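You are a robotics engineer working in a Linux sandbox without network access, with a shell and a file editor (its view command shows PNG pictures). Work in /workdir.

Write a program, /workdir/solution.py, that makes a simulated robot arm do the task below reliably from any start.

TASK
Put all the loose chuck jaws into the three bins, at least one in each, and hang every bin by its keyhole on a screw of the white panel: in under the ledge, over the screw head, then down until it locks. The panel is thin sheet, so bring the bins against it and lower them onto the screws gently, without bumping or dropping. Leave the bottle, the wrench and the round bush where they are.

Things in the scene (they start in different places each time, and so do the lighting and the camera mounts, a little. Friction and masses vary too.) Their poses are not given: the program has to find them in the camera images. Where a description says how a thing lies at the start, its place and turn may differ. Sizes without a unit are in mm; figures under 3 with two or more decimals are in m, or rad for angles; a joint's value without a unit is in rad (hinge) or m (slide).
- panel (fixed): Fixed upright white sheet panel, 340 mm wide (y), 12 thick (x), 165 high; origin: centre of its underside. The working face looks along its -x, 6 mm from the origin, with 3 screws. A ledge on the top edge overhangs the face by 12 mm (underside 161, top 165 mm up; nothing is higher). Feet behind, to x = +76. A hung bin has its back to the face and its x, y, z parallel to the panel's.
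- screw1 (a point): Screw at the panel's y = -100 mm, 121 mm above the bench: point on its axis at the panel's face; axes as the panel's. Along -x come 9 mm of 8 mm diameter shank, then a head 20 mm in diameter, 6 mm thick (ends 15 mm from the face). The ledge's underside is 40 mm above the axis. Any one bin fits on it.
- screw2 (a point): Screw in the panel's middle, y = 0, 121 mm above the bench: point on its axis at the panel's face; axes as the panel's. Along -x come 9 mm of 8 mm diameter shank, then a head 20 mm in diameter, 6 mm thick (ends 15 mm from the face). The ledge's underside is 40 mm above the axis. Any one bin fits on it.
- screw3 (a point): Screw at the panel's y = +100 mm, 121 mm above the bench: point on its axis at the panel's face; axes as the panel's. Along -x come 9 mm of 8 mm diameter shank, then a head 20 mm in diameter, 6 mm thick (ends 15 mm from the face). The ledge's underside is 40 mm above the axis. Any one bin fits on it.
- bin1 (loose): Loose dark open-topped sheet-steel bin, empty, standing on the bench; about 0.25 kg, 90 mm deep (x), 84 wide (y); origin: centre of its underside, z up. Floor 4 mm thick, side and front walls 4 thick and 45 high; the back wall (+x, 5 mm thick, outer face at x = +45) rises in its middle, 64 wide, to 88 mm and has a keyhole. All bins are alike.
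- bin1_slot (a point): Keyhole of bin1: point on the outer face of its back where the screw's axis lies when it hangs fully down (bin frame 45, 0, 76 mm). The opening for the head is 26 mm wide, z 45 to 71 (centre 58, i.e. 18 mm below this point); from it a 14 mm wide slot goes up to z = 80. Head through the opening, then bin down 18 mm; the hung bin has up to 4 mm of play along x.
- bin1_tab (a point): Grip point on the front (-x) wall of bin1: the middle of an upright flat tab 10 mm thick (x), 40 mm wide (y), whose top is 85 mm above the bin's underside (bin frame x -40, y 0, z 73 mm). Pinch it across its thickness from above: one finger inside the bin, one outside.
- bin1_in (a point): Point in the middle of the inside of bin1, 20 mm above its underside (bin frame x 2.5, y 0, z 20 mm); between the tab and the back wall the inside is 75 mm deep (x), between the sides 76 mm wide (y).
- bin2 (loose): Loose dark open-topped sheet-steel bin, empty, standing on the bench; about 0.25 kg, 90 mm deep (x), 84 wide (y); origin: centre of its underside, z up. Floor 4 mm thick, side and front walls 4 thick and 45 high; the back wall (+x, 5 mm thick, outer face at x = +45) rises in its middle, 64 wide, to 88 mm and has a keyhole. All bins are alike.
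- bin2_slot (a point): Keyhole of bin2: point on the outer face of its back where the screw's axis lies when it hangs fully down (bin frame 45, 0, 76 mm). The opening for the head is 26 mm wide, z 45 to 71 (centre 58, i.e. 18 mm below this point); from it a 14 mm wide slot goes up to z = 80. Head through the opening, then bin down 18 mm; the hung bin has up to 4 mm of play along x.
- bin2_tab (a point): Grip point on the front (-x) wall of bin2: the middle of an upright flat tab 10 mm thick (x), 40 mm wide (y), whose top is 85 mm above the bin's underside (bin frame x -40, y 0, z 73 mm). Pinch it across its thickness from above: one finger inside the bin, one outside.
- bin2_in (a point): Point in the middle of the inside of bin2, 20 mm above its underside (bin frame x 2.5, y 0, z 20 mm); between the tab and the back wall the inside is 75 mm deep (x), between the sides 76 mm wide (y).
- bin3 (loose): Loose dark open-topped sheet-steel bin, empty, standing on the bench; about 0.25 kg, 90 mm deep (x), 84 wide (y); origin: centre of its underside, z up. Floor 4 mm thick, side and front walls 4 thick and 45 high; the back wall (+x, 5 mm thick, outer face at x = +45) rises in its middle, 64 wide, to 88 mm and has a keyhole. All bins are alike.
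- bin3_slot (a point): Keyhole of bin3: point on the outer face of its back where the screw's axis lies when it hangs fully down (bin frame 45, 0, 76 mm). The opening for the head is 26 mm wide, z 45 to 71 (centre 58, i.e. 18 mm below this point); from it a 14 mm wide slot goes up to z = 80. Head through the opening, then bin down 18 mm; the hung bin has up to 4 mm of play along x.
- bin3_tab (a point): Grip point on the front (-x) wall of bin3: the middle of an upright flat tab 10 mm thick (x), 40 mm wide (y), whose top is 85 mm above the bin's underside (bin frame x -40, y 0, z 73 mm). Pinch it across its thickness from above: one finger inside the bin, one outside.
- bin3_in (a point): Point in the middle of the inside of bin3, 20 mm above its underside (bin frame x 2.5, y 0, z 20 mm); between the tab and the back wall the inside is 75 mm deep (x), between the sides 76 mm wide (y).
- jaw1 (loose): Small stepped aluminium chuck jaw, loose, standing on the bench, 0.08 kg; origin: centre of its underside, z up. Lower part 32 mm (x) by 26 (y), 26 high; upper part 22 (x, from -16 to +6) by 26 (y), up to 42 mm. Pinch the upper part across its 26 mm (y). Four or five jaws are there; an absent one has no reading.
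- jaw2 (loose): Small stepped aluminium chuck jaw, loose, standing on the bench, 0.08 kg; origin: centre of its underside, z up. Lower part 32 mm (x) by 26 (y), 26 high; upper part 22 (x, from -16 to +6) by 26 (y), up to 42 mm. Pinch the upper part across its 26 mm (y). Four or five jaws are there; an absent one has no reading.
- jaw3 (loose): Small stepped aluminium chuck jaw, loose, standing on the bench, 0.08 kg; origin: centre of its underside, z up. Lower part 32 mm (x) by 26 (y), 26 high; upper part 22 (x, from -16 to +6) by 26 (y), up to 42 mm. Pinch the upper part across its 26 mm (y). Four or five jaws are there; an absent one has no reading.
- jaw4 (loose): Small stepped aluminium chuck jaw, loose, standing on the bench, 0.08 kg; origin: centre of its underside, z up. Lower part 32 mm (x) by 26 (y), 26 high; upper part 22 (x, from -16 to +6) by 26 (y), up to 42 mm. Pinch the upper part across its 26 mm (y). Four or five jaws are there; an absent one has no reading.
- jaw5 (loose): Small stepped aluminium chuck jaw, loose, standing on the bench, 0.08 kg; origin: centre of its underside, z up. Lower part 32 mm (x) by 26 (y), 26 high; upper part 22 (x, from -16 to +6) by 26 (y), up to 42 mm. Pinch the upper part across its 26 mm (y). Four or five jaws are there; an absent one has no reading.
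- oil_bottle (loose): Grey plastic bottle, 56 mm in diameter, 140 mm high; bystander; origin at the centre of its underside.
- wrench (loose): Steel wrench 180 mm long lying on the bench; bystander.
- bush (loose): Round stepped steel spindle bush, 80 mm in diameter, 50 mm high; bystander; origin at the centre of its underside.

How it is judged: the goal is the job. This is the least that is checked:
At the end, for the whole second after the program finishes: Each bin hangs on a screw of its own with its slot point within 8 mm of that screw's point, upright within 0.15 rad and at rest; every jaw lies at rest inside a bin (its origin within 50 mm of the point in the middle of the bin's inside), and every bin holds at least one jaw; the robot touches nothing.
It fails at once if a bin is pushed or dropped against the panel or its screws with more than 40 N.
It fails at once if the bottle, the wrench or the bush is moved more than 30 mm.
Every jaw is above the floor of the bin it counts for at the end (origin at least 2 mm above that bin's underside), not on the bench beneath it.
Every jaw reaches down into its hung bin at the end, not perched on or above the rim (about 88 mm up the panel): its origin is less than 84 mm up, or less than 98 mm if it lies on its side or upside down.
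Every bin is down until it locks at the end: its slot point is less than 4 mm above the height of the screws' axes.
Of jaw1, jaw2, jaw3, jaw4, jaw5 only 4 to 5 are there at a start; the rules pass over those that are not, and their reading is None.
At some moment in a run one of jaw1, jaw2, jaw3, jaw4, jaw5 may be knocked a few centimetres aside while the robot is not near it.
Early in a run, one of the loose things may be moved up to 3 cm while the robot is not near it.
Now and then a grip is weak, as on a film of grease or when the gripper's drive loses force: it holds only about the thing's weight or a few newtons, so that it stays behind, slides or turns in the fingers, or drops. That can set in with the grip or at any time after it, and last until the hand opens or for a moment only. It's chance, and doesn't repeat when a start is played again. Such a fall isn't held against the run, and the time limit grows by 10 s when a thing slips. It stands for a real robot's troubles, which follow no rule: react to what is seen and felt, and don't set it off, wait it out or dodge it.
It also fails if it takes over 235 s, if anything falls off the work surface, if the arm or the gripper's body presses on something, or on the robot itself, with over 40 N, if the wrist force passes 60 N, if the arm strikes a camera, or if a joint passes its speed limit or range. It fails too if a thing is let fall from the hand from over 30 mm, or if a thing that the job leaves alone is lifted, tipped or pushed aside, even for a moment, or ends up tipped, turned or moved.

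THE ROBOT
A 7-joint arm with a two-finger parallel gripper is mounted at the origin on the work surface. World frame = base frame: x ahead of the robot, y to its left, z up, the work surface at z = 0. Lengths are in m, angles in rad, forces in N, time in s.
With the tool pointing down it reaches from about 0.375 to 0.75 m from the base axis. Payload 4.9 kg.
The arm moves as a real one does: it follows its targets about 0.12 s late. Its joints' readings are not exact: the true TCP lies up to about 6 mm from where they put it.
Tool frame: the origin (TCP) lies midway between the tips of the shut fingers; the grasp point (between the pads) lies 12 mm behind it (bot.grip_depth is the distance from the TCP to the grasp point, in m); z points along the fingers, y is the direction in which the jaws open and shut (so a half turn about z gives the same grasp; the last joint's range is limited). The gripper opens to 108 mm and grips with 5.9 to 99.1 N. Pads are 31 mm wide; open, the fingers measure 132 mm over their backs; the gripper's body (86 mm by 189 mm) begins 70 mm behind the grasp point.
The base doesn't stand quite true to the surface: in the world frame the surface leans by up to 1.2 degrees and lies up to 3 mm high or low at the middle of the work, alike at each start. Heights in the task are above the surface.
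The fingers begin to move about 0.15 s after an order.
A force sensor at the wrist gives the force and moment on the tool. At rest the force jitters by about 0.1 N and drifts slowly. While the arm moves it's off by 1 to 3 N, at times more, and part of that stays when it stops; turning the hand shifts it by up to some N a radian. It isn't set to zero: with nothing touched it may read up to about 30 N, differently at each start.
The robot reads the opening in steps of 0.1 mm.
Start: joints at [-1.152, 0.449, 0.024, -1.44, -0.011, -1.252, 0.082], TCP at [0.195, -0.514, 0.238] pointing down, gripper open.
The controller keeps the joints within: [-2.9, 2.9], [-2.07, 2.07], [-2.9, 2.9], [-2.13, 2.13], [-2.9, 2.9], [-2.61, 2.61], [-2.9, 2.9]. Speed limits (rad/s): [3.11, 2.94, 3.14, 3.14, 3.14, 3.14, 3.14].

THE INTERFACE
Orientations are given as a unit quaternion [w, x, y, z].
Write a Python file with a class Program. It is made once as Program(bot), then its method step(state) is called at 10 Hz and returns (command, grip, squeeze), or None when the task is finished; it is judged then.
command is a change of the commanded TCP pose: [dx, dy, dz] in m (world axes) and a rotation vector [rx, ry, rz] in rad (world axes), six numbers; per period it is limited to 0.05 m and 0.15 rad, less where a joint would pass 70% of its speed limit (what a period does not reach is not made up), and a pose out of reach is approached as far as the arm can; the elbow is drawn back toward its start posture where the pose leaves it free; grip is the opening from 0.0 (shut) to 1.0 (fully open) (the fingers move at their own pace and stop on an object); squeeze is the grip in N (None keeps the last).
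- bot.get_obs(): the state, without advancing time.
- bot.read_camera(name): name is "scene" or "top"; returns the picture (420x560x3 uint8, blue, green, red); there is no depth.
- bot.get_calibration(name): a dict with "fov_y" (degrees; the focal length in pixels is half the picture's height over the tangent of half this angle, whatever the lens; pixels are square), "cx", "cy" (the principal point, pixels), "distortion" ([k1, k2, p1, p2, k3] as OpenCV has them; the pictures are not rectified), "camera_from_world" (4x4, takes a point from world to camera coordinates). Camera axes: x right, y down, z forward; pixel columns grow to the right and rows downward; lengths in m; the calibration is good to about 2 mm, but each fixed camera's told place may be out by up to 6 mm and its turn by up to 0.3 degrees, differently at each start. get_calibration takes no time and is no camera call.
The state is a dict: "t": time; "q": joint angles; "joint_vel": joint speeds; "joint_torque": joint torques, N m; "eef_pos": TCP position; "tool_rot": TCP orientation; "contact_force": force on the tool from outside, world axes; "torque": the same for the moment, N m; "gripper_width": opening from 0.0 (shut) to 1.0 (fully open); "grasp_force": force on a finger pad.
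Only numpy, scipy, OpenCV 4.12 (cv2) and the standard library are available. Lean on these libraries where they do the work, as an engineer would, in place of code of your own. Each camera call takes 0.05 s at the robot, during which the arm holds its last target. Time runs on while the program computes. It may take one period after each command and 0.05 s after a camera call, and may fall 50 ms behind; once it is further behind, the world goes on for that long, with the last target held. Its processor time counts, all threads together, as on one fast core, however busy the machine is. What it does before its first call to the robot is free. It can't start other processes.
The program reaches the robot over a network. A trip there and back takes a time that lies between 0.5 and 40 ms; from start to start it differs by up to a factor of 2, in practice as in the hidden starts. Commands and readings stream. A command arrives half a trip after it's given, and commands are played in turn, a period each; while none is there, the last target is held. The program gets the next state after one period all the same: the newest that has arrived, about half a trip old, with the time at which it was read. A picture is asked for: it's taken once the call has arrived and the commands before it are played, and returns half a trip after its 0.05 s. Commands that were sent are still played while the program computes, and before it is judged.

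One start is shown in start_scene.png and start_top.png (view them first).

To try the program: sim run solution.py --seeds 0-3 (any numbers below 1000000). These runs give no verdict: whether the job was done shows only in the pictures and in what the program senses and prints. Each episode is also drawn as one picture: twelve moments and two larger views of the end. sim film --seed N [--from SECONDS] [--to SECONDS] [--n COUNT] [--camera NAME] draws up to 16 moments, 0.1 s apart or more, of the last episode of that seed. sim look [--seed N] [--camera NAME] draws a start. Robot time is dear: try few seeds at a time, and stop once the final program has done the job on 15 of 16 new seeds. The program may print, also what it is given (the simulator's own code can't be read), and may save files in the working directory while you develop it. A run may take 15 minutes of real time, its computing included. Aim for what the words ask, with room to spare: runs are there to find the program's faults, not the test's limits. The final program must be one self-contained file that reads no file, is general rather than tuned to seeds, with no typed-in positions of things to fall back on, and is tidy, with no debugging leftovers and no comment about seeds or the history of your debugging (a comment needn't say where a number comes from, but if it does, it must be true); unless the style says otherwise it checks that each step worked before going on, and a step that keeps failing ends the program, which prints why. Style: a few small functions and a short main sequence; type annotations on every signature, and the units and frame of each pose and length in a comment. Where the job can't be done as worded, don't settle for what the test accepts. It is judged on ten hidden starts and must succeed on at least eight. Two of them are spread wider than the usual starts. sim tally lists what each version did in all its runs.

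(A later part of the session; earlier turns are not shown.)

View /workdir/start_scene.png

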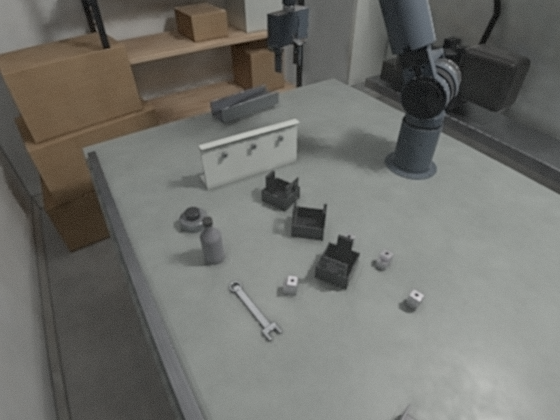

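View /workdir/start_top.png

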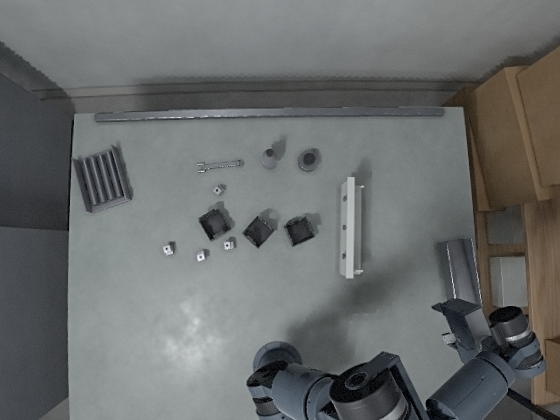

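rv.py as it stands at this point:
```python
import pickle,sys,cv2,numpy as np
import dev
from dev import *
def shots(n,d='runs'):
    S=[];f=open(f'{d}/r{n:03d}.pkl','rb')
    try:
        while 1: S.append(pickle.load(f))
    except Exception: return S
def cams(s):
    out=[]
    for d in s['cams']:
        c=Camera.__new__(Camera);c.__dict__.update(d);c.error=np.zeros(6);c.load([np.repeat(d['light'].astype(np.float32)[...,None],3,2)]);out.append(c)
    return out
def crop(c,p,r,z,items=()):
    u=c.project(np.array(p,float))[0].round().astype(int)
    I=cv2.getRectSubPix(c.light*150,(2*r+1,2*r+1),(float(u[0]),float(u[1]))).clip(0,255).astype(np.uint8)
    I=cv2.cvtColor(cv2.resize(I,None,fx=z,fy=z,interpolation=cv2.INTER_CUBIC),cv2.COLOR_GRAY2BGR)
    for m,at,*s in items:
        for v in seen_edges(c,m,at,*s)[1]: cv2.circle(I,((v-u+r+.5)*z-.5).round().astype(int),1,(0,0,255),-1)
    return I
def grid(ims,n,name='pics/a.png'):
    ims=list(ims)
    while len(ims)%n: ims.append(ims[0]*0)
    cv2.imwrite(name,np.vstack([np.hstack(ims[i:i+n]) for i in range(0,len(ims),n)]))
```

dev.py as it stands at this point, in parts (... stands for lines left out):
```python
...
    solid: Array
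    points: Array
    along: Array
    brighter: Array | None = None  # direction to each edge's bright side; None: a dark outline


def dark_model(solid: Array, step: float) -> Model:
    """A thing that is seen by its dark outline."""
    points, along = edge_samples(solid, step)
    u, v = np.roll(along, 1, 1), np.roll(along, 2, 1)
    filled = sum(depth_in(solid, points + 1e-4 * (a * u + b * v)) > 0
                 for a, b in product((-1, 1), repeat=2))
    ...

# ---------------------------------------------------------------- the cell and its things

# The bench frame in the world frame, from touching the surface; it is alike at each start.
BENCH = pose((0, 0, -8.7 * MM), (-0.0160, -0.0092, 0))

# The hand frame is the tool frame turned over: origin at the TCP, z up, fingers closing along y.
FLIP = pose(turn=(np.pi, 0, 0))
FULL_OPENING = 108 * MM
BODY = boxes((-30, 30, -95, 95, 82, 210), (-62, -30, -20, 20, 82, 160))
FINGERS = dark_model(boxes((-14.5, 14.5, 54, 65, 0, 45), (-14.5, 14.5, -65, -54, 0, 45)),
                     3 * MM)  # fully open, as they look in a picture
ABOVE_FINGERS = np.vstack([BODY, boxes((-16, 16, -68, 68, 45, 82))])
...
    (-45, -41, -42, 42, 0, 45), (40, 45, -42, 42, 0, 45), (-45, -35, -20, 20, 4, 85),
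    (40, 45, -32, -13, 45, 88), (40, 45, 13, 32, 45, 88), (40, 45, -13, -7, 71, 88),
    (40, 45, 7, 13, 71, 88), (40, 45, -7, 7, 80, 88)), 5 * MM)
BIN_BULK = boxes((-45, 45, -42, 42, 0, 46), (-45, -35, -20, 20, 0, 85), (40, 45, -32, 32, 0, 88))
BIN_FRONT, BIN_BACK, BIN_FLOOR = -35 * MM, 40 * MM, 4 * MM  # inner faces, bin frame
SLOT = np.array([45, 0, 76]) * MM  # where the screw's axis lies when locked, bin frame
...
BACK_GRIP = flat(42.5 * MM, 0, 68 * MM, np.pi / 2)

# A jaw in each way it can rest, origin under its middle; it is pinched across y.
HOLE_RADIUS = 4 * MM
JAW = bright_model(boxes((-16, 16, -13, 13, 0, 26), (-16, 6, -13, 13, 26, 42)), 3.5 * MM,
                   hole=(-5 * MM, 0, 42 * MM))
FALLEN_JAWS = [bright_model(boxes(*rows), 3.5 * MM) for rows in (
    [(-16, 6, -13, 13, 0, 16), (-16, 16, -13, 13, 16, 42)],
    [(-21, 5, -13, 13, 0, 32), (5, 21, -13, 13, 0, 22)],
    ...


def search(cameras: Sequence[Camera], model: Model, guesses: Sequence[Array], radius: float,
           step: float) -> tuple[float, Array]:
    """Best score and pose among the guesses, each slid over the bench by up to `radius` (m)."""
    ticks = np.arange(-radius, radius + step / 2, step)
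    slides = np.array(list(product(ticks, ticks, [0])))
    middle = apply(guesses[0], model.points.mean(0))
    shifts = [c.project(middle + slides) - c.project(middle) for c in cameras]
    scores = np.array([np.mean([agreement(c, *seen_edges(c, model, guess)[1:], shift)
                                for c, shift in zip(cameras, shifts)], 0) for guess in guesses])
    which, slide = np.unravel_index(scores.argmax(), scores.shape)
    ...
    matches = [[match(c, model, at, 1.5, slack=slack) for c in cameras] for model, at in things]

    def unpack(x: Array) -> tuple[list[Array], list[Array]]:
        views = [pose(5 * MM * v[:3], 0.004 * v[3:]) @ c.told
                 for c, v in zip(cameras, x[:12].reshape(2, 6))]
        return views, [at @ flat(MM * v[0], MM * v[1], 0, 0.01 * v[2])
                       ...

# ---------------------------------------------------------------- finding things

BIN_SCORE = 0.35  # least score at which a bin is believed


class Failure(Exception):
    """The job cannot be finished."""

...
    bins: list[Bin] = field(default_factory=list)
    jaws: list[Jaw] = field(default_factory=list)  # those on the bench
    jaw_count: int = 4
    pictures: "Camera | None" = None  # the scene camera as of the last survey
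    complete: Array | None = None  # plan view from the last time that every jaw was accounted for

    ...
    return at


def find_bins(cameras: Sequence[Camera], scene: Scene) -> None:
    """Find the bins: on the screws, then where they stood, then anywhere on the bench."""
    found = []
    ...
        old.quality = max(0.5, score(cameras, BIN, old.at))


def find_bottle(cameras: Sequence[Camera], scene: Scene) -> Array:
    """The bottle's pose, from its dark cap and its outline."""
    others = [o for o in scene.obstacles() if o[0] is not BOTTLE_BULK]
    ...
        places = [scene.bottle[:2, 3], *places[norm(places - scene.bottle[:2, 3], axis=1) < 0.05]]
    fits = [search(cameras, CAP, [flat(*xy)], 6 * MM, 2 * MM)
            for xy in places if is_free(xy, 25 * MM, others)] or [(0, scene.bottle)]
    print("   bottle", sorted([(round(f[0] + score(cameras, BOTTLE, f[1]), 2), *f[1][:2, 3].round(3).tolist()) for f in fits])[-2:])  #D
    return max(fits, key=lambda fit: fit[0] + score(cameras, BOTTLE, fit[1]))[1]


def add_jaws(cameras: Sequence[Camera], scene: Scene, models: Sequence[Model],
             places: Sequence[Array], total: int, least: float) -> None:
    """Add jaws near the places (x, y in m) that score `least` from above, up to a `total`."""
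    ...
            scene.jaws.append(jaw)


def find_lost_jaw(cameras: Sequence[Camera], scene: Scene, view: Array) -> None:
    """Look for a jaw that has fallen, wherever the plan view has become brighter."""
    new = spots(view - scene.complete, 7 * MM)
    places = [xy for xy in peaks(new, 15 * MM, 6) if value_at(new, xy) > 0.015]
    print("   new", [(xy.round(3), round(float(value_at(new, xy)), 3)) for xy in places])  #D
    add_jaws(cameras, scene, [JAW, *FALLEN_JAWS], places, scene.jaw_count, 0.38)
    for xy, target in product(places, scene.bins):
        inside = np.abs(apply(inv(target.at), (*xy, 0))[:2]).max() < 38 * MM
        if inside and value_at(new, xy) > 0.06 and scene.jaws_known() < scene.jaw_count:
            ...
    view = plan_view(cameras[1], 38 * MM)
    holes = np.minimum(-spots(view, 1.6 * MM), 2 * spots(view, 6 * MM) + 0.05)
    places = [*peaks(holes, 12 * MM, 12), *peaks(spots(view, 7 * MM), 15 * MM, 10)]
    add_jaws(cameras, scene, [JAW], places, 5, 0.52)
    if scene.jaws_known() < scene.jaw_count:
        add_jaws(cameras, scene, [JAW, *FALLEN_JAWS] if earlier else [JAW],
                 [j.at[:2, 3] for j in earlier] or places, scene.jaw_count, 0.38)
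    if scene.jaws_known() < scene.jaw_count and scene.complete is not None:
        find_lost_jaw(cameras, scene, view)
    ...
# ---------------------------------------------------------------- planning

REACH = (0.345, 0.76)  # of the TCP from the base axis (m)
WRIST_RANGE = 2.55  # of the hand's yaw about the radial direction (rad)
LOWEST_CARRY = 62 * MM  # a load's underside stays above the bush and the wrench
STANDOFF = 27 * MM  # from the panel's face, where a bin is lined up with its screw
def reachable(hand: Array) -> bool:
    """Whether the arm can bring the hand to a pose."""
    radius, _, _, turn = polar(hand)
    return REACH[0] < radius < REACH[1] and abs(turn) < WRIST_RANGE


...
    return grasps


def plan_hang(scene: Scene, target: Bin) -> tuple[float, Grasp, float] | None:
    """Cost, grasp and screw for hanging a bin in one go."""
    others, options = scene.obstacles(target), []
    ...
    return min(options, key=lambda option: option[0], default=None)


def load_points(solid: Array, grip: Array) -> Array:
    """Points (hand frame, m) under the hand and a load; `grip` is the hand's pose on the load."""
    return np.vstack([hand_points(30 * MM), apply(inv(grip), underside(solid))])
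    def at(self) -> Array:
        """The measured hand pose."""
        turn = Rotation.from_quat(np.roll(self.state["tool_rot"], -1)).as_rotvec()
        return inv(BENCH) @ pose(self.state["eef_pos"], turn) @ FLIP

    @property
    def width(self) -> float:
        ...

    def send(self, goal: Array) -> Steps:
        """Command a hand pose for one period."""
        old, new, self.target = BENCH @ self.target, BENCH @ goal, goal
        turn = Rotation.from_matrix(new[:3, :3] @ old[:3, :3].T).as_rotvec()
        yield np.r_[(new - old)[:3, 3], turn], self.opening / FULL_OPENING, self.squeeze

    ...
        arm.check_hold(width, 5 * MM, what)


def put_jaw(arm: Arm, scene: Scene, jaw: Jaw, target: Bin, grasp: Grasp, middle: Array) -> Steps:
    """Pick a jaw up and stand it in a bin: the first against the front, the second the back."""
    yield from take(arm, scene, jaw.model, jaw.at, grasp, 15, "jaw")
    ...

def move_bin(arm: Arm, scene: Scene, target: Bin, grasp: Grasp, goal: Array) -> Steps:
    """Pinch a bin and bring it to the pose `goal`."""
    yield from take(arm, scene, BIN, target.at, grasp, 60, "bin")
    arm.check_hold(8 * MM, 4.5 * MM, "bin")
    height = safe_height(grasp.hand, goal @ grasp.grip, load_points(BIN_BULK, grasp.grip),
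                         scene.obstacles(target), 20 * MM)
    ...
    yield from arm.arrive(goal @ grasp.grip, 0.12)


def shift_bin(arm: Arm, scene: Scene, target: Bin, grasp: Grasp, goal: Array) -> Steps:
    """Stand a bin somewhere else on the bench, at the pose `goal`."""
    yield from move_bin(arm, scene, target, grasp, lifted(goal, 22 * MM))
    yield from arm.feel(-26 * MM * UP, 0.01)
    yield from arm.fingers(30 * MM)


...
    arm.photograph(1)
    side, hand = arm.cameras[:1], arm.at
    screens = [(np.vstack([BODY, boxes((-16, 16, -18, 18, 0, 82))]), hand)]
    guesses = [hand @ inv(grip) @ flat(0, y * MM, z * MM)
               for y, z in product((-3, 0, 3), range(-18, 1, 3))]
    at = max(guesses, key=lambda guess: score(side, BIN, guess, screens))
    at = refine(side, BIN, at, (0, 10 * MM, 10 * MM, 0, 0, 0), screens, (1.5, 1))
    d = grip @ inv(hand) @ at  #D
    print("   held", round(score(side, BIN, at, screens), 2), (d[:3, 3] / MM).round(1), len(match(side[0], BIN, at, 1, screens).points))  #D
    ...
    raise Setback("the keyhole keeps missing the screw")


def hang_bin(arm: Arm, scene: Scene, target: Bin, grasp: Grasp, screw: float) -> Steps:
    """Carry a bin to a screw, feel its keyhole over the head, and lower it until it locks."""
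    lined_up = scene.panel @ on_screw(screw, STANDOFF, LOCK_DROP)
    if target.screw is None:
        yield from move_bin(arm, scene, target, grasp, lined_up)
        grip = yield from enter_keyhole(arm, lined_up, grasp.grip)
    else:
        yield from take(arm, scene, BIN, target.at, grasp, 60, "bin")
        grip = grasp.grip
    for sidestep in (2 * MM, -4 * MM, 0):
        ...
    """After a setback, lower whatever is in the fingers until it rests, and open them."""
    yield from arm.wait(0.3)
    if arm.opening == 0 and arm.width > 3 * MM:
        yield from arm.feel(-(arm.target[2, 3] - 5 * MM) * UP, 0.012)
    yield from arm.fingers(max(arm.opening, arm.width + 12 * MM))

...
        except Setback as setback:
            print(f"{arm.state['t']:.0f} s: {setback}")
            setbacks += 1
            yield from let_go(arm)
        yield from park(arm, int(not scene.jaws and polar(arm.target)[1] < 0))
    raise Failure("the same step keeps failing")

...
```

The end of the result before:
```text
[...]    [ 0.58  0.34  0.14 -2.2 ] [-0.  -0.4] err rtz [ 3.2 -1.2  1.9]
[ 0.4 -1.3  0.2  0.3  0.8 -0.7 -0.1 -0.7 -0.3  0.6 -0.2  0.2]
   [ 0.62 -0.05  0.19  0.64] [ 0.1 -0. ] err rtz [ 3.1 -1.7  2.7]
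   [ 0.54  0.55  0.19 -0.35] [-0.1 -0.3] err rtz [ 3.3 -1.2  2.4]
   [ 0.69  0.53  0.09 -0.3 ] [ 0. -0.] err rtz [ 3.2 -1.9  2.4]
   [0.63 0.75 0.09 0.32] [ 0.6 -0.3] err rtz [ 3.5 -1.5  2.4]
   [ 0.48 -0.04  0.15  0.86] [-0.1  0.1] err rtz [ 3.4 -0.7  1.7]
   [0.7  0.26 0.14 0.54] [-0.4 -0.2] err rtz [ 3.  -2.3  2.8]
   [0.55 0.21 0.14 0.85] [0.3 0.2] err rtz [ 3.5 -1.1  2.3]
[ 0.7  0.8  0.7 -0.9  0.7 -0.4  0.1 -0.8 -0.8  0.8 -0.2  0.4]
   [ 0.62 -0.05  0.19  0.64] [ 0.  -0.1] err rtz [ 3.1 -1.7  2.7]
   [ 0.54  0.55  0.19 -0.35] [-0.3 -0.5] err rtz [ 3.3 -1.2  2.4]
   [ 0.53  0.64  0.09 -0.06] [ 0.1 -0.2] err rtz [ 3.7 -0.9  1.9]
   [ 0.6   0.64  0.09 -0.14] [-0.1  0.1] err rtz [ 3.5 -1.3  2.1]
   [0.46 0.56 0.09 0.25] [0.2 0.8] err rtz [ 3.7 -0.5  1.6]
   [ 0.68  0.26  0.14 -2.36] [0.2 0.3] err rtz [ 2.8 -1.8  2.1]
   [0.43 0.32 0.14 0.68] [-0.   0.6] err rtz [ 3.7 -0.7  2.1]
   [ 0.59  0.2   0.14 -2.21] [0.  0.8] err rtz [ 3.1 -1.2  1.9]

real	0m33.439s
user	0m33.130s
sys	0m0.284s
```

```bash
cd /workdir; export OMP_NUM_THREADS=1 OPENBLAS_NUM_THREADS=1; cat > lg.py <<'E'
from rv import *
n,a,b=int(sys.argv[1]),float(sys.argv[2]),float(sys.argv[3]);k=int(sys.argv[4]) if len(sys.argv)>4 else 2
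for st,t,h in [l for l in shots(n,'logs') if a<l[0]['t']<b][::k]: print(round(st['t'],1),(h[:3,3]*1e3).round(0),round(st['gripper_width']*108,1),round(st['grasp_force'],1),st['contact_force'].round(1),st['torque'].round(2))
E
python3 lg.py 1 13.2 14.6 1;echo; python3 lg.py 1 20.6 22 1; echo; python3 lg.py 2 87.5 89.5; echo; python3 lg.py 3 124 131 3
cat > t12.py <<'E'
from rv import *
import io,contextlib
from multiprocessing import Pool
HOLE=Model(JAW.solid,JAW.points[-12:],JAW.along[-12:],JAW.brighter[-12:])
def f(i):
  with contextlib.redirect_stdout(io.StringIO()):
    d=pickle.load(open(f'data/g{i:02d}.pkl','rb'))
    C=[Camera(d['cal'][c]) for c in('scene','top')]
    for c,n in zip(C,('scene','top')): c.load(d['im'][n][:2])
    sc=Scene(*align(C,[],[(LEDGE,find_panel(C))],slack=8));find_bins(C,sc)
    sc.panel=align(C,[],[(LEDGE,sc.panel)]+[(BIN,b.at) for b in sc.bins],slack=2)[0];survey(C,sc)
    view = plan_view(C[1], 38 * MM)
    holes = np.minimum(-spots(view, 1.6 * MM), 2 * spots(view, 6 * MM) + 0.05)
    add_jaws(C,sc,[JAW],[*peaks(holes, 12 * MM, 12), *peaks(spots(view, 7 * MM), 15 * MM, 10)],9,.36)
  print(i,' '.join(f"[{score(C[1:],JAW,j.at):.2f} {score(C[:1],JAW,j.at):.2f} h{score(C[1:],HOLE,j.at):.2f} {score(C[:1],HOLE,j.at):.2f}]" for j in sc.jaws))
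Pool(4).map(f,range(20))
E
python3 t12.py | sort -n
```

```text
13.3 [394. 213.  23.] 50.0 0.0 [ 1.5 -4.8 -3. ] [-0.01  0.04 -0.07]
13.4 [394. 213.  19.] 50.0 0.0 [ 1.3 -5.1 -2.3] [-0.01  0.03 -0.08]
13.5 [394. 213.  18.] 50.0 0.0 [ 1.2 -5.4 -2.3] [-0.    0.03 -0.09]
13.6 [394. 214.  18.] 50.0 0.0 [ 1.2 -5.3 -2.3] [-0.01  0.05 -0.09]
13.7 [394. 213.  18.] 48.5 0.0 [ 1.3 -5.3 -2.4] [-0.01  0.04 -0.09]
13.8 [394. 213.  18.] 37.8 0.0 [ 1.3 -5.2 -2.5] [-0.01  0.03 -0.09]
13.9 [394. 213.  18.] 26.0 15.0 [ 0.9 -5.1  1.8] [-0.09  0.18 -0.1 ]
14.0 [394. 213.  18.] 26.0 15.0 [ 0.1 -5.4  1.8] [-0.12  0.22 -0.09]
14.1 [394. 213.  18.] 26.0 11.2 [ 1.2 -5.3 -3.5] [ 0.01  0.01 -0.09]
14.2 [394. 213.  18.] 26.1 2.6 [ 1.6 -5.3 -3. ] [-0.    0.04 -0.09]
14.3 [393. 213.  21.] 26.1 2.5 [ 0.7 -5.9 -3.9] [-0.01  0.04 -0.09]
14.4 [393. 213.  33.] 11.4 0.0 [ 0.6 -5.6 -3. ] [ 0.    0.05 -0.08]
14.5 [393. 213.  54.] 1.3 0.0 [ 0.6 -3.3 -0.6] [-0.02  0.06 -0.09]
14.6 [395. 214.  80.] 0.5 0.0 [ 1.  -4.8 -1.3] [ 0.    0.01 -0.08]

20.7 [393. 215.  18.] 50.0 0.0 [ 1.1 -5.6 -2.3] [-0.01  0.04 -0.09]
20.8 [394. 215.  18.] 50.0 0.0 [ 1.  -5.6 -2.3] [-0.01  0.04 -0.08]
20.9 [393. 216.  18.] 48.5 0.0 [ 0.9 -5.8 -2.4] [-0.01  0.04 -0.09]
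21.0 [393. 216.  18.] 37.8 0.0 [ 1.1 -5.7 -2.4] [-0.01  0.05 -0.1 ]
21.1 [393. 216.  18.] 26.1 15.0 [ 1.  -5.9 -0.6] [-0.07  0.05 -0.11]
21.2 [393. 215.  18.] 26.1 15.0 [ 0.7 -5.6  0.3] [-0.07  0.11 -0.09]
21.3 [393. 216.  18.] 26.1 8.4 [ 1.4 -5.3 -3.8] [ 0.02  0.01 -0.09]
21.4 [393. 216.  18.] 26.1 3.2 [ 0.5 -6.1 -4.5] [ 0.    0.07 -0.09]
21.5 [392. 215.  21.] 26.1 3.1 [ 1.3 -5.3 -4.9] [ 0.01  0.05 -0.1 ]
21.6 [392. 215.  33.] 11.1 0.0 [-0.1 -6.2 -3.5] [-0.01  0.03 -0.1 ]
21.7 [392. 215.  54.] 1.3 0.0 [ 1.2 -5.   0.2] [-0.02  0.06 -0.09]
21.8 [394. 216.  80.] 0.5 0.0 [ 1.8 -5.2 -0.9] [-0.    0.01 -0.1 ]
21.9 [395. 217.  91.] 0.5 0.0 [ 1.1 -5.7 -2.3] [-0.02  0.04 -0.08]
22.0 [394. 216.  91.] 0.5 0.0 [ 0.7 -5.6 -3.1] [-0.01  0.05 -0.09]

87.6 [564. 145. 129.] 34.0 0.0 [ 2.9  5.8 -9.9] [ 0.16 -0.01  0.02]
87.8 [564. 145.  95.] 34.0 0.0 [  2.9   6.  -11.5] [ 0.17 -0.03  0.03]
88.0 [563. 145.  70.] 34.0 0.0 [  2.4   6.  -10.7] [ 0.15 -0.01  0.03]
88.2 [564. 145.  65.] 34.0 0.0 [  3.2   6.4 -10.3] [ 0.16 -0.02  0.02]
88.4 [563. 145.  65.] 32.5 0.0 [  2.9   6.4 -10.3] [ 0.16 -0.01  0.02]
88.6 [564. 145.  65.] 9.8 60.1 [ 2.9  7.3 -8.3] [ 0.08  0.14 -0.03]
88.8 [564. 145.  65.] 9.8 38.2 [  2.4   5.5 -10.5] [-0.11  0.1   0.03]
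89.0 [563. 145.  67.] 9.8 30.1 [  2.5   6.3 -14.1] [ 0.17 -0.02  0.02]
89.2 [563. 145.  90.] 0.6 0.0 [ 1.6  6.6 -9.7] [ 0.15 -0.03  0.04]
89.4 [565. 145. 121.] 0.5 0.0 [  2.9   6.5 -10.2] [ 0.17 -0.03  0.02]

124.0 [576. 115.  97.] 34.0 0.0 [-0.2 -3.  -9.2] [-0.04 -0.11  0.03]
124.3 [575. 114.  66.] 34.0 0.0 [-0.3 -2.1 -9. ] [-0.04 -0.11  0.03]
124.7 [576. 115.  65.] 33.1 0.0 [-0.1 -2.3 -8.8] [-0.04 -0.09  0.03]
125.0 [576. 115.  65.] 9.8 60.0 [-0.3 -2.2 -8.9] [ 0.02 -0.03  0.04]
125.2 [575. 114.  68.] 9.8 60.0 [  0.1  -1.9 -14.8] [-0.09 -0.23  0.04]
125.5 [576. 115. 122.] 9.8 60.0 [ -1.   -2.7 -11.5] [-0.08 -0.22  0.04]
125.8 [576. 115. 172.] 9.8 60.0 [ -0.5  -1.9 -12.4] [ 0.09 -0.2   0.02]
126.2 [579.  86. 172.] 9.8 60.0 [ -0.1  -3.3 -12.8] [-0.01 -0.26  0.03]
126.5 [581.  14. 173.] 9.8 60.0 [  0.9  -2.  -13.4] [ 0.04 -0.28  0.04]
126.8 [575. -58. 173.] 9.8 60.0 [  0.5  -1.7 -13.7] [ 0.1  -0.28  0.03]
127.0 [ 559. -129.  173.] 9.8 60.0 [  0.1  -1.2 -12.6] [ 0.16 -0.24  0.04]
127.3 [ 535. -197.  173.] 9.8 60.0 [ -0.7  -2.6 -12.4] [ 0.23 -0.2   0.03]
127.7 [ 504. -258.  173.] 9.8 60.0 [ -0.7  -3.7 -11.7] [ 0.1  -0.03  0.04]
128.0 [ 492. -279.  172.] 9.8 60.0 [ -0.2  -2.4 -10.7] [ 0.27 -0.12  0.03]
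128.2 [ 492. -278.  149.] 9.8 60.0 [  0.3  -2.3 -13.1] [ 0.29 -0.12  0.02]
128.6 [ 492. -278.  129.] 9.8 60.0 [  0.   -2.2 -12. ] [ 0.27 -0.13  0.04]
128.8 [ 492. -278.  128.] 9.8 60.0 [ -0.2  -2.3 -12.1] [ 0.29 -0.12  0.04]
129.3 [ 492. -278.  128.] 9.8 60.0 [ -0.3  -2.4 -12.7] [ 0.28 -0.12  0.01]
129.6 [ 488. -278.  135.] 9.8 60.0 [ -0.1  -2.5 -12.8] [ 0.29 -0.12  0.04]
129.9 [ 483. -278.  145.] 9.8 60.0 [ -0.4  -2.4 -12.1] [ 0.26 -0.11  0.02]
130.2 [ 480. -278.  148.] 9.8 60.0 [ -0.4  -1.9 -12.8] [ 0.28 -0.1   0.02]
130.5 [ 480. -279.  148.] 9.8 60.0 [ -0.2  -2.  -12.2] [ 0.28 -0.12  0.  ]
130.8 [ 479. -280.  148.] 9.8 60.0 [  0.1  -2.  -12.6] [ 0.28 -0.12  0.02]
0 [0.76 0.61 h0.74 0.66] [0.69 0.67 h0.80 0.79] [0.78 0.38 h0.81 0.47] [0.76 0.13 h0.86 0.50] [0.48 -0.02 h0.18 0.11]
1 [0.67 0.69 h0.81 0.76] [0.70 0.61 h0.81 0.66] [0.63 0.78 h0.62 0.85] [0.62 0.72 h0.82 0.74] [0.73 0.31 h0.86 0.61] [0.48 -0.09 h0.14 0.14]
2 [0.77 0.60 h0.86 0.83] [0.76 0.60 h0.89 0.76] [0.72 0.40 h0.85 0.77] [0.71 0.39 h0.87 0.74] [0.58 0.19 h0.87 0.63] [0.48 -0.03 h0.58 0.16] [0.43 0.03 h0.15 -0.06]
3 [0.79 0.58 h0.88 0.80] [0.76 0.49 h0.86 0.77] [0.69 0.63 h0.88 0.84] [0.71 0.29 h0.87 0.71]
4 [0.77 0.63 h0.87 0.75] [0.77 0.61 h0.84 0.79] [0.75 0.64 h0.86 0.77] [0.73 0.52 h0.84 0.58] [0.47 -0.05 h0.13 0.01]
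5 [0.70 0.79 h0.80 0.87] [0.72 0.68 h0.83 0.63] [0.69 0.71 h0.82 0.76] [0.69 0.70 h0.79 0.73] [0.45 0.14 h0.15 -0.05]
6 [0.75 0.49 h0.88 0.71] [0.64 0.70 h0.73 0.81] [0.69 0.55 h0.84 0.73] [0.66 0.35 h0.84 0.65] [0.73 0.13 h0.86 0.58] [0.41 0.10 h0.13 0.08]
7 [0.74 0.75 h0.89 0.85] [0.71 0.79 h0.87 0.87] [0.73 0.58 h0.84 0.76] [0.69 0.66 h0.85 0.75] [0.70 0.57 h0.87 0.05] [0.44 0.19 h0.12 -0.00]
8 [0.66 0.75 h0.74 0.86] [0.67 0.67 h0.79 0.78] [0.57 0.78 h0.81 0.83] [0.57 0.74 h0.79 0.85] [0.41 0.12 h0.08 -0.11]
9 [0.73 0.59 h0.83 0.79] [0.72 0.47 h0.86 0.73] [0.77 0.15 h0.86 0.77] [0.59 0.59 h0.85 0.81] [0.74 0.08 h0.88 0.63]
10 [0.80 0.34 h0.83 0.58] [0.69 0.40 h0.78 0.68] [0.58 0.63 h0.68 0.79] [0.59 0.48 h0.75 0.73] [0.52 0.02 h0.16 -0.09]
11 [0.61 0.68 h0.67 0.74] [0.64 0.54 h0.76 0.38] [0.59 0.63 h0.75 0.32] [0.61 0.32 h0.82 -0.00]
12 [0.76 0.69 h0.87 0.80] [0.76 0.68 h0.85 0.78] [0.75 0.67 h0.86 0.82] [0.71 0.50 h0.85 0.75]
13 [0.77 0.57 h0.87 0.68] [0.71 0.65 h0.82 0.76] [0.68 0.74 h0.74 0.83] [0.77 0.09 h0.82 0.71]
14 [0.71 0.57 h0.67 0.78] [0.75 0.34 h0.85 0.70] [0.66 0.60 h0.76 0.73] [0.71 0.39 h0.80 0.61] [0.76 0.11 h0.86 0.48]
15 [0.78 0.67 h0.90 0.79] [0.77 0.68 h0.86 0.80] [0.72 0.43 h0.84 0.73] [0.58 0.63 h0.85 0.77] [0.47 -0.02 h0.13 -0.04]
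16 [0.78 0.72 h0.88 0.84] [0.77 0.76 h0.88 0.85] [0.76 0.61 h0.87 0.81] [0.73 0.64 h0.88 0.73] [0.78 0.43 h0.87 0.76] [0.41 0.03 h0.05 -0.10]
17 [0.62 0.75 h0.79 0.87] [0.69 0.41 h0.83 0.70] [0.63 0.53 h0.87 0.65] [0.60 0.57 h0.81 0.80]
18 [0.69 0.74 h0.82 0.82] [0.56 0.72 h0.81 0.79] [0.54 0.71 h0.77 0.77] [0.61 0.33 h0.79 0.00] [0.50 0.46 h0.84 0.57] [0.44 0.11 h0.15 0.06]
19 [0.71 0.73 h0.84 0.81] [0.72 0.68 h0.83 0.82] [0.70 0.70 h0.81 0.82] [0.73 0.62 h0.80 0.77] [0.64 0.77 h0.75 0.85] [0.37 0.12 h0.02 -0.01]
```

```bash
cd /workdir; cp dev.py dev_old.py; cat > ed.py <<'E'
s=open('dev.py').read()
def rep(a,b):
    global s
    assert a in s,a
    s=s.replace(a,b)
def between(a,b,new):
    global s
    i=s.index(a);j=s.index(b,i);s=s[:i]+new+s[j:]
def save(): open('dev.py','w').write(s)
E
cat > e1.py <<'E'
exec(open('ed.py').read())
between('# The bench frame in the world','# The hand frame','''# The cell's calibration, measured by touch and with the cameras; it is alike at each start.
BENCH = pose((0, 0, -9.3 * MM), (-0.0149, -0.0125, 0))  # the bench frame in the world frame
# True minus read TCP (m): radial, tangential and up; at the base axis, and per m of radius.
TCP_ERROR = np.array([(3.4, 1.9, 0.6), (0, -6, 3)]) * MM

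''')
rep('''        return inv(BENCH) @ pose(self.state["eef_pos"], turn) @ FLIP
''','''        read = pose(self.state["eef_pos"], turn)
        return inv(BENCH) @ tcp_error(read) @ read @ FLIP
''')
rep('''        old, new, self.target = BENCH @ self.target, BENCH @ goal, goal
''','''        old, new = (inv(tcp_error(at)) @ BENCH @ at for at in (self.target, goal))
        self.target = goal
''')
rep('''def ramp(''','''def tcp_error(hand: Array) -> Array:
    """The shift (a pose, world frame) from the TCP as read to the true TCP, near a hand pose."""
    radius, azimuth, _, _ = polar(hand)
    return pose(apply(flat(yaw=azimuth), TCP_ERROR[0] + radius * TCP_ERROR[1]))


def ramp(''')
rep('pose(5 * MM * v[:3], 0.004 * v[3:])','pose(3.5 * MM * v[:3], 0.003 * v[3:])')
rep('(-14.5, 14.5, 54, 65, 0, 45), (-14.5, 14.5, -65, -54, 0, 45)','(-15, 15, 54, 65, 0.5, 45), (-15, 15, -65, -54, 0.5, 45)')
rep('''    brighter: Array | None = None  # direction to each edge's bright side; None: a dark outline
''','''    brighter: Array | None = None  # direction to each edge's bright side; None: a dark outline

    def part(self, keep: Array) -> "Model":
        """The same thing, seen by some of its edge points only."""
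        brighter = None if self.brighter is None else self.brighter[keep]
        return Model(self.solid, self.points[keep], self.along[keep], brighter)
''')
rep('BIN_BULK =','BACK_PLATE = BIN.part((BIN.points[:, 0] > 0) & (BIN.points[:, 2] > 55 * MM))\nBIN_BULK =')
rep('FALLEN_JAWS = [','JAW_HOLE = JAW.part(norm(JAW.points - HOLE, axis=1) < 1.1 * HOLE_RADIUS)\nFALLEN_JAWS = [')
rep('HOLE_RADIUS = 4 * MM','HOLE, HOLE_RADIUS = np.array([-5, 0, 42]) * MM, 4 * MM  # in an upright jaw\'s top')
rep(''',
                   hole=(-5 * MM, 0, 42 * MM))''',', HOLE)')
rep('''BIN_SCORE = 0.35  # least score at which a bin is believed


''','')
between('def find_bins','def find_bottle','''def find_hung_bins(side: Camera, panel: Array) -> list[Bin]:
    """The bins on the screws, from their dark back plates against the panel."""
    found = []
    for screw in SCREWS:
        hung = panel @ on_screw(screw, MM)
        at = max((lifted(hung, up * MM) for up in range(0, 13, 3)),
                 key=lambda guess: score([side], BACK_PLATE, guess))
        at = refine([side], BACK_PLATE, at @ pose(SLOT) @ pose(-SLOT),
                    (0, 3 * MM, 5 * MM, 0.1, 0, 0), (), (2, 1))
        high = apply(inv(hung) @ at, SLOT)[2] - SLOT[2]
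        if score([side], BACK_PLATE, at) > 0.2: print("   hung", screw, round(score([side], BACK_PLATE, at), 2), round(high / MM, 1), round(float(at[2, 1]), 3))  #D
        if score([side], BACK_PLATE, at) > 0.4 and high > -6 * MM:
            found.append(Bin(at, screw, locked=high < 4 * MM and abs(at[2, 1]) < 0.15))
    return found


def fit_bin(cameras: Sequence[Camera], xy: Array, screens: Sequence[Obstacle]) -> Bin:
    """The best fit of a bin standing near xy (m). It is nearly square, so all sides are tried."""
    at = search(cameras, BIN, turns(xy, 24), 24 * MM, 3 * MM, screens)[1]
    fits = [refine(cameras, BIN, at @ turn, ON_BENCH, screens) for turn in turns((0, 0), 4)]
    at = max(fits, key=lambda fit: score([cameras[0], *cameras], BIN, fit, screens))
    return Bin(at, quality=score(cameras, BIN, at, screens))


def find_bins(cameras: Sequence[Camera], scene: Scene) -> None:
    """Find the bins: on the screws, then where they stood, then anywhere on the bench."""
    found = find_hung_bins(cameras[0], scene.panel)
    screens = [(BIN_BULK, b.at) for b in found]
    for old in [b for b in scene.bins if b.screw is None]:
        at = refine(cameras, BIN, old.at, ON_BENCH, screens)
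        quality = score(cameras, BIN, at, screens)
        if quality > max(0.4, 0.85 * old.quality):
            found.append(Bin(at, quality=quality))
    if len(found) < 3:
        dark = np.minimum(*[-spots(plan_view(c, 30 * MM), 20 * MM) for c in cameras])
        places = [xy for xy in [*scene.let_go_at, *peaks(dark, 25 * MM, 10)]
                  if norm(xy) < 0.8 and apply(inv(scene.panel), (*xy, 0))[0] < -30 * MM
                  and all(norm(xy - b.at[:2, 3]) > 60 * MM for b in found)]
        fits = [fit_bin(cameras, xy, screens) for xy in places[:5 - len(found)]]
        for fit in sorted(fits, key=lambda b: -b.quality):
            print("   bin", round(fit.quality, 2), fit.at[:2, 3].round(3))  #D
            if fit.quality > 0.33 and all(norm((fit.at - b.at)[:2, 3]) > 70 * MM for b in found):
                found.append(fit)
    if len(found) < 3:
        raise Setback("fewer than three bins are seen upright")
    found = found[:3]
    if scene.bins:
        moves = [[np.sqrt(norm((new.at - old.at)[:3, 3])) for new in found] for old in scene.bins]
        for old, index in zip(scene.bins, linear_sum_assignment(moves)[1]):
            found[index].jaws, found[index].room = old.jaws, old.room
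    scene.bins = found


''')
rep('at @ pose(SLOT) @ pose(-SLOT),\n                    (0, 3','at, (0, 3')
rep('''    pictures: "Camera''','''    let_go_at: list[Array] = field(default_factory=list)  # x, y (m) where a bin was last carried
    pictures: "Camera''')
rep('''           step: float) -> tuple[float, Array]:''','''           step: float, screens: Sequence[Obstacle] = ()) -> tuple[float, Array]:''')
rep('seen_edges(c, model, guess)[1:]','seen_edges(c, model, guess, screens)[1:]')
between('def add_jaws','def find_lost_jaw','''def jaw_evidence(cameras: Sequence[Camera], scene: Scene, jaw: Jaw) -> float:
    """How well the cameras that have a free view of a jaw show it, and its hole if that is up."""
    top = lifted(jaw.at, jaw.size[2] - 5 * MM)
    hidden = any(blocked(solid, cameras[0].eye(at), (inv(at) @ top)[None, :3, 3], 1)[0]
                 for solid, at in scene.obstacles())
    if jaw.model is not JAW:
        return score([*cameras[hidden:], cameras[1]], jaw.model, jaw.at)
    return float(np.mean([score(cameras[hidden:], part, jaw.at) for part in (JAW, JAW_HOLE)]))


def add_jaws(cameras: Sequence[Camera], scene: Scene, models: Sequence[Model],
             places: Sequence[Array], total: int, least: float) -> None:
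    """Add jaws near the places (x, y in m) with at `least` so much evidence, up to a `total`."""
    fits = []
    for xy, model in product(places, models):
        if norm(xy) < 0.8 and is_free(xy, 8 * MM, scene.obstacles()):
            at = search(cameras, model, turns(xy, 24), 7.5 * MM, 1.5 * MM)[1]
            jaw = Jaw(model, refine(cameras, model, at, reaches=(1,)))
            fits.append((jaw_evidence(cameras, scene, jaw), jaw))
    for evidence, jaw in sorted(fits, key=lambda fit: -fit[0]):
        if evidence > 0.25 and is_free(jaw.at[:2, 3], 8 * MM, scene.obstacles()) and (evidence < 0.5 or len(models) > 1): print("   jaw", round(evidence, 2), models.index(jaw.model), jaw.at[:2, 3].round(3))  #D
        if (evidence > least and scene.jaws_known() < total
                and is_free(jaw.at[:2, 3], 8 * MM, scene.obstacles())):
            scene.jaws.append(jaw)


''')
rep('places, scene.jaw_count, 0.38)\n    for xy','places, scene.jaw_count, 0.3)\n    for xy')
rep('[JAW], places, 5, 0.52)','[JAW], places, 5, 0.38)')
rep('or places, scene.jaw_count, 0.38)','or places, scene.jaw_count, 0.3)')
rep('''    print("   bottle", sorted''','''    if scene.bottle is None: print("   bottle", sorted''')
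rep('WRIST_RANGE = 2.55  # of the hand\'s yaw about the radial direction (rad)','WRIST_RANGE = (-2.7, 2.85)  # of the hand\'s yaw about the radial direction (rad)')
rep('abs(turn) < WRIST_RANGE','WRIST_RANGE[0] < turn < WRIST_RANGE[1]')
between('def plan_hang','def load_points','''def plan_hang(scene: Scene, target: Bin) -> tuple[float, Grasp, float, float] | None:
    """Cost, grasp, screw, and the distance (m) from the panel at which to come down before it."""
    others, options = scene.obstacles(target), []
    on_bench = [o for o in others[1:] if o[1][2, 3] < 20 * MM]
    free = [s for s in SCREWS if all(b.screw != s for b in scene.bins)]
    for grasp, screw, out in product(plan_grasps(scene, target, TAB_GRIP),
                                     free if target.screw is None else [target.screw],
                                     (STANDOFF, 110 * MM)):
        way_in = [scene.panel @ on_screw(screw, x) for x in (out, out / 2, 0)]
        if all(clearance(at @ grasp.grip, 30 * MM, others) > 5 * MM
               and gap(apply(at, underside(BIN_BULK)), on_bench) > 10 * MM for at in way_in):
            height = safe_height(grasp.hand, way_in[0] @ grasp.grip,
                                 load_points(BIN_BULK, grasp.grip), others, 20 * MM)
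            distance = norm((target.at - scene.panel)[:2, 3])
            cost = height + 0.2 * distance + 0.1 * out + 0.3 * abs(screw) + grasp.opening
            options.append((cost, grasp, screw, out))
    return min(options, key=lambda option: option[0], default=None)


''')
between('def put_jaw','def shift_bin','''def lower_into(arm: Arm, scene: Scene, jaw: Jaw, target: Bin, grasp: Grasp, middle: Array) -> Steps:
    """Carry a held jaw to a bin's floor: the first against the front, the second the back."""
    width, half = arm.width, jaw.size[0] / 2 + 1.5 * MM
    x = BIN_BACK - half if target.jaws else BIN_FRONT + half
    entry, slot = (pose(along * target.at[:3, 0] + 52 * MM * UP) @ middle
                   for along in (x - np.sign(x) * 9 * MM, x))
    points = load_points(jaw.model.solid, grasp.grip)
    height = safe_height(grasp.hand, entry, points, scene.obstacles(jaw), 28 * MM)
    yield from carry(arm, entry, height, 0.4, "jaw")
    yield from arm.wait(0.1)
    check_unmoved(arm, BIN, target.at, scene.pictures, "bin")
    yield from arm.line(entry, 0.15)
    yield from arm.arrive(slot, 0.05)
    arm.check_hold(width, 5 * MM, "jaw")
    touch = yield from arm.feel(-(52 * MM - BIN_FLOOR - 1.5 * MM) * UP, 0.02, 4)
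    arm.check_hold(width, 5 * MM, "jaw")
    if touch is not None and (touch - middle)[2, 3] > 26 * MM:
        target.room = False
        raise Setback("the jaw does not go down into the bin")


def put_jaw(arm: Arm, scene: Scene, jaw: Jaw, target: Bin, grasp: Grasp, middle: Array) -> Steps:
    """Move a jaw into a bin, or bring it back if the bin cannot take it."""
    yield from take(arm, scene, jaw.model, jaw.at, grasp, 15, "jaw")
    arm.check_hold(jaw.size[1], 7 * MM, "jaw")
    try:
        yield from lower_into(arm, scene, jaw, target, grasp, middle)
    except Setback:
        yield from arm.wait(0.3)
        if arm.width > 15 * MM:
            yield from arm.swing(grasp.hand, OVER_ALL + 30 * MM)
            yield from arm.arrive(lifted(grasp.hand, 25 * MM))
        raise
    yield from arm.fingers(arm.width + 8 * MM)
    target.room = not target.jaws and jaw.size[0] < 35 * MM
    target.jaws += 1
    scene.jaws.remove(jaw)


def take_bin(arm: Arm, scene: Scene, target: Bin, grasp: Grasp) -> Steps:
    """Pinch a bin. The thickness in the fingers tells its tab from its back wall."""
    yield from take(arm, scene, BIN, target.at, grasp, 60, "bin")
    arm.check_hold(7.5 * MM, 4 * MM, "bin")
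    if (arm.width > 7.5 * MM) != (grasp.grip[0, 3] < 0):
        target.at, target.room = target.at @ flat(yaw=np.pi), not target.jaws
        raise Setback("the bin stands the other way round")


def move_bin(arm: Arm, scene: Scene, target: Bin, grasp: Grasp, goal: Array) -> Steps:
    """Pinch a bin that stands on the bench and bring it to the pose `goal`."""
    yield from take_bin(arm, scene, target, grasp)
    height = safe_height(grasp.hand, goal @ grasp.grip, load_points(BIN_BULK, grasp.grip),
                         scene.obstacles(target), 20 * MM)
    print("   carry height", round(height, 3), round(grasp.opening, 3), polar(grasp.hand).round(2))  #D
    yield from carry(arm, goal @ grasp.grip, height, 0.25, "bin")
    yield from arm.line(goal @ grasp.grip, 0.12)


''')
rep('''    yield from arm.feel(-26 * MM * UP, 0.01)
''','''    yield from arm.wait(0.4)
    if (yield from arm.feel(-26 * MM * UP, 0.009)) is None:
        raise Setback("the bin does not come to rest on the bench")
    scene.let_go_at = [goal[:2, 3]]
''')
between('    guesses = [hand @ inv(grip)','    at = refine(side','''    slides = [flat(0, y * MM, z * MM) for y, z in product(range(-9, 10, 3), range(-18, 1, 3))]
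    at = hand @ inv(grip) @ max(slides, key=lambda slide: (
        score(side, BIN, hand @ inv(grip) @ slide, screens) - 5 * norm(slide[:3, 3])))
''')
rep('''grasp: Grasp, screw: float) -> Steps:''','''grasp: Grasp, screw: float, out: float) -> Steps:''')
rep('''        yield from move_bin(arm, scene, target, grasp, lined_up)
''','''        yield from move_bin(arm, scene, target, grasp, lined_up @ flat(STANDOFF - out))
        yield from arm.arrive(lined_up @ grasp.grip, 0.1)
        arm.check_hold(10 * MM, 2 * MM, "bin")
''')
rep('''        yield from take(arm, scene, BIN, target.at, grasp, 60, "bin")
        grip = grasp.grip''','''        yield from take_bin(arm, scene, target, grasp)
        grip = grasp.grip''')
rep('* UP, 0.012)','* UP, 0.009)')
rep('''            yield from let_go(arm)
''','''            scene.let_go_at = [arm.at[:2, 3] + 40 * MM * scene.panel[:2, 0]]
            yield from let_go(arm)
''')
save()
E
python3 e1.py; export OMP_NUM_THREADS=1 OPENBLAS_NUM_THREADS=1; python3 - <<'E'
from rv import *
import dev_old,time
for n in(1,2,3):
    S=shots(n)
    def K(s):
        C=cams(s)
        for c in C: c.view=cams(S[-1])[C.index(c)].view
        return C
    C=K(S[3]);sc=Scene(refine(C,LEDGE,find_panel(C)))
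    for s in S[3:]:
        if s['n']==2:
            t=time.process_time()
            if s['t']>160: sc.let_go_at=[np.array([.36,-.22])]
            try: find_bins(K(s),sc)
            except Setback as e: print(e)
            print(round(s['t']),round(time.process_time()-t,2),[(b.screw,round(b.quality,2),round(yaw_of(b.at),2)) for b in sc.bins])
E
```

```text
   panel [0.02, 0.04, 0.04, 0.07, 0.78]
   bin 0.68 [ 0.657 -0.043]
   bin 0.63 [0.52  0.202]
   bin 0.52 [0.484 0.057]
   bin 0.17 [ 0.245 -0.212]
   bin 0.13 [0.246 0.34 ]
6 1.44 [(None, 0.68, -1.07), (None, 0.63, 2.9), (None, 0.52, 1.44)]
17 0.12 [(None, 0.69, -1.07), (None, 0.62, 2.9), (None, 0.52, 1.45)]
24 0.12 [(None, 0.69, -1.07), (None, 0.63, 2.9), (None, 0.52, 1.45)]
37 0.12 [(None, 0.68, -1.07), (None, 0.63, 2.9), (None, 0.52, 1.44)]
51 0.12 [(None, 0.69, -1.07), (None, 0.61, 2.9), (None, 0.52, 1.44)]
64 0.12 [(None, 0.67, -1.07), (None, 0.62, 2.9), (None, 0.55, 1.43)]
77 0.12 [(None, 0.66, -1.08), (None, 0.62, 2.9), (None, 0.52, 1.44)]
92 0.12 [(None, 0.67, -1.08), (None, 0.65, 2.91), (None, 0.53, 1.44)]
   hung 0.1 0.64 -2.0 0.021
110 0.11 [(0.1, 1.0, -1.84), (None, 0.65, 2.91), (None, 0.53, 1.44)]
   hung 0 0.63 -0.7 -0.002
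   hung 0.1 0.64 -1.7 0.019
131 0.1 [(0, 1.0, -1.84), (0.1, 1.0, -1.84), (None, 0.52, 1.43)]
   hung 0 0.6 0.9 0.004
   hung 0.1 0.64 -0.3 -0.008
   bin 0.62 [0.511 0.201]
   bin 0.62 [0.511 0.201]
   bin 0.44 [0.518 0.2  ]
145 1.06 [(0, 1.0, -1.84), (0.1, 1.0, -1.84), (None, 0.62, -0.31)]
   hung 0 0.62 0.1 -0.009
   hung 0.1 0.65 -1.4 0.004
   bin 0.47 [ 0.343 -0.225]
   bin 0.43 [ 0.347 -0.224]
   bin 0.26 [ 0.362 -0.216]
165 1.01 [(0, 1.0, -1.84), (0.1, 1.0, -1.84), (None, 0.47, 1.3)]
   hung 0 0.62 -0.4 0.01
   hung 0.1 0.65 -1.9 0.017
169 0.08 [(0, 1.0, -1.84), (0.1, 1.0, -1.84), (None, 0.46, 1.31)]
   hung 0 0.62 -1.1 0.027
   hung 0.1 0.64 -2.0 0.014
172 0.08 [(0, 1.0, -1.84), (0.1, 1.0, -1.84), (None, 0.46, 1.3)]
   hung 0 0.62 -0.7 0.0
   hung 0.1 0.64 -1.9 0.011
175 0.08 [(0, 1.0, -1.84), (0.1, 1.0, -1.84), (None, 0.45, 1.3)]
   hung 0 0.63 -1.3 0.012
   hung 0.1 0.64 -2.0 0.008
179 0.08 [(0, 1.0, -1.84), (0.1, 1.0, -1.84), (None, 0.45, 1.3)]
   panel [0.03, 0.06, 0.11, 0.17, 0.8]
   bin 0.71 [0.65 0.21]
   bin 0.67 [ 0.507 -0.051]
   bin 0.61 [0.544 0.11 ]
   bin 0.28 [ 0.754 -0.142]
   bin 0.08 [0.506 0.414]
6 1.4 [(None, 0.71, 2.38), (None, 0.67, -0.75), (None, 0.61, -2.07)]
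24 0.12 [(None, 0.71, 2.37), (None, 0.67, -0.75), (None, 0.61, -2.07)]
38 0.12 [(None, 0.71, 2.37), (None, 0.67, -0.76), (None, 0.61, -2.07)]
   hung -0.1 0.22 -6.4 0.056
52 0.12 [(None, 0.71, 2.37), (None, 0.67, -0.76), (None, 0.61, -2.07)]
   hung -0.1 0.23 -8.1 0.061
66 0.12 [(None, 0.71, 2.37), (None, 0.67, -0.76), (None, 0.62, -2.08)]
   hung -0.1 0.66 -1.4 -0.011
83 0.12 [(-0.1, 1.0, -2.18), (None, 0.71, 2.37), (None, 0.63, -2.07)]
   hung -0.1 0.67 -1.4 -0.012
92 0.1 [(-0.1, 1.0, -2.18), (None, 0.71, 2.37), (None, 0.61, -2.09)]
   hung -0.1 0.67 -1.3 -0.014
   hung 0 0.62 -1.6 0.001
111 0.1 [(-0.1, 1.0, -2.18), (0, 1.0, -2.18), (None, 0.71, 2.37)]
   hung -0.1 0.67 -1.6 -0.005
   hung 0 0.62 -1.8 -0.003
   bin 0.62 [0.574 0.095]
   bin 0.29 [ 0.754 -0.142]
126 0.75 [(-0.1, 1.0, -2.18), (0, 1.0, -2.18), (None, 0.62, -0.51)]
   hung -0.1 0.67 -1.4 -0.01
   hung 0 0.62 -1.6 -0.001
   hung 0.1 0.64 -1.2 -0.0
146 0.08 [(-0.1, 1.0, -2.18), (0, 1.0, -2.18), (0.1, 1.0, -2.18)]
   hung -0.1 0.67 -1.5 -0.01
   hung 0 0.62 -1.5 0.004
   hung 0.1 0.64 -1.1 -0.001
149 0.06 [(-0.1, 1.0, -2.18), (0, 1.0, -2.18), (0.1, 1.0, -2.18)]
   hung -0.1 0.67 -1.3 -0.006
   hung 0 0.62 -1.5 0.004
   hung 0.1 0.64 -1.3 -0.003
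152 0.06 [(-0.1, 1.0, -2.18), (0, 1.0, -2.18), (0.1, 1.0, -2.18)]
   hung -0.1 0.67 -1.4 -0.01
   hung 0 0.62 -1.6 0.003
   hung 0.1 0.65 -1.2 0.004
155 0.06 [(-0.1, 1.0, -2.18), (0, 1.0, -2.18), (0.1, 1.0, -2.18)]
   panel [0.02, 0.05, 0.06, 0.16, 0.74]
   bin 0.66 [0.627 0.194]
   bin 0.65 [ 0.51  -0.018]
   bin 0.56 [0.44 0.11]
   bin 0.4 [0.635 0.205]
   bin 0.2 [0.76  0.004]
6 1.39 [(None, 0.66, 2.61), (None, 0.65, -1.99), (None, 0.56, -0.57)]
23 0.12 [(None, 0.67, 2.61), (None, 0.65, -1.99), (None, 0.56, -0.57)]
36 0.12 [(None, 0.67, 2.61), (None, 0.65, -1.99), (None, 0.57, -0.57)]
51 0.11 [(None, 0.67, 2.61), (None, 0.64, -1.99), (None, 0.55, -0.57)]
64 0.12 [(None, 0.67, 2.61), (None, 0.64, -1.99), (None, 0.56, -0.57)]
   hung 0.1 0.69 -1.5 0.03
84 0.12 [(0.1, 1.0, -2.12), (None, 0.64, -1.99), (None, 0.54, -0.57)]
   hung -0.1 0.65 -2.4 -0.019
   hung 0.1 0.7 -1.6 0.036
105 0.1 [(-0.1, 1.0, -2.12), (0.1, 1.0, -2.12), (None, 0.63, -1.98)]
   hung -0.1 0.65 -2.3 -0.018
   hung 0.1 0.69 -1.6 0.035
   bin 0.61 [0.54  0.132]
   bin 0.58 [0.537 0.128]
   bin 0.21 [0.759 0.003]
119 1.03 [(-0.1, 1.0, -2.12), (0.1, 1.0, -2.12), (None, 0.61, 2.71)]
   hung -0.1 0.66 -2.4 -0.02
   hung 0 0.71 -1.6 0.043
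   hung 0.1 0.69 -1.6 0.029
144 0.07 [(-0.1, 1.0, -2.12), (0, 1.0, -2.12), (0.1, 1.0, -2.12)]
```

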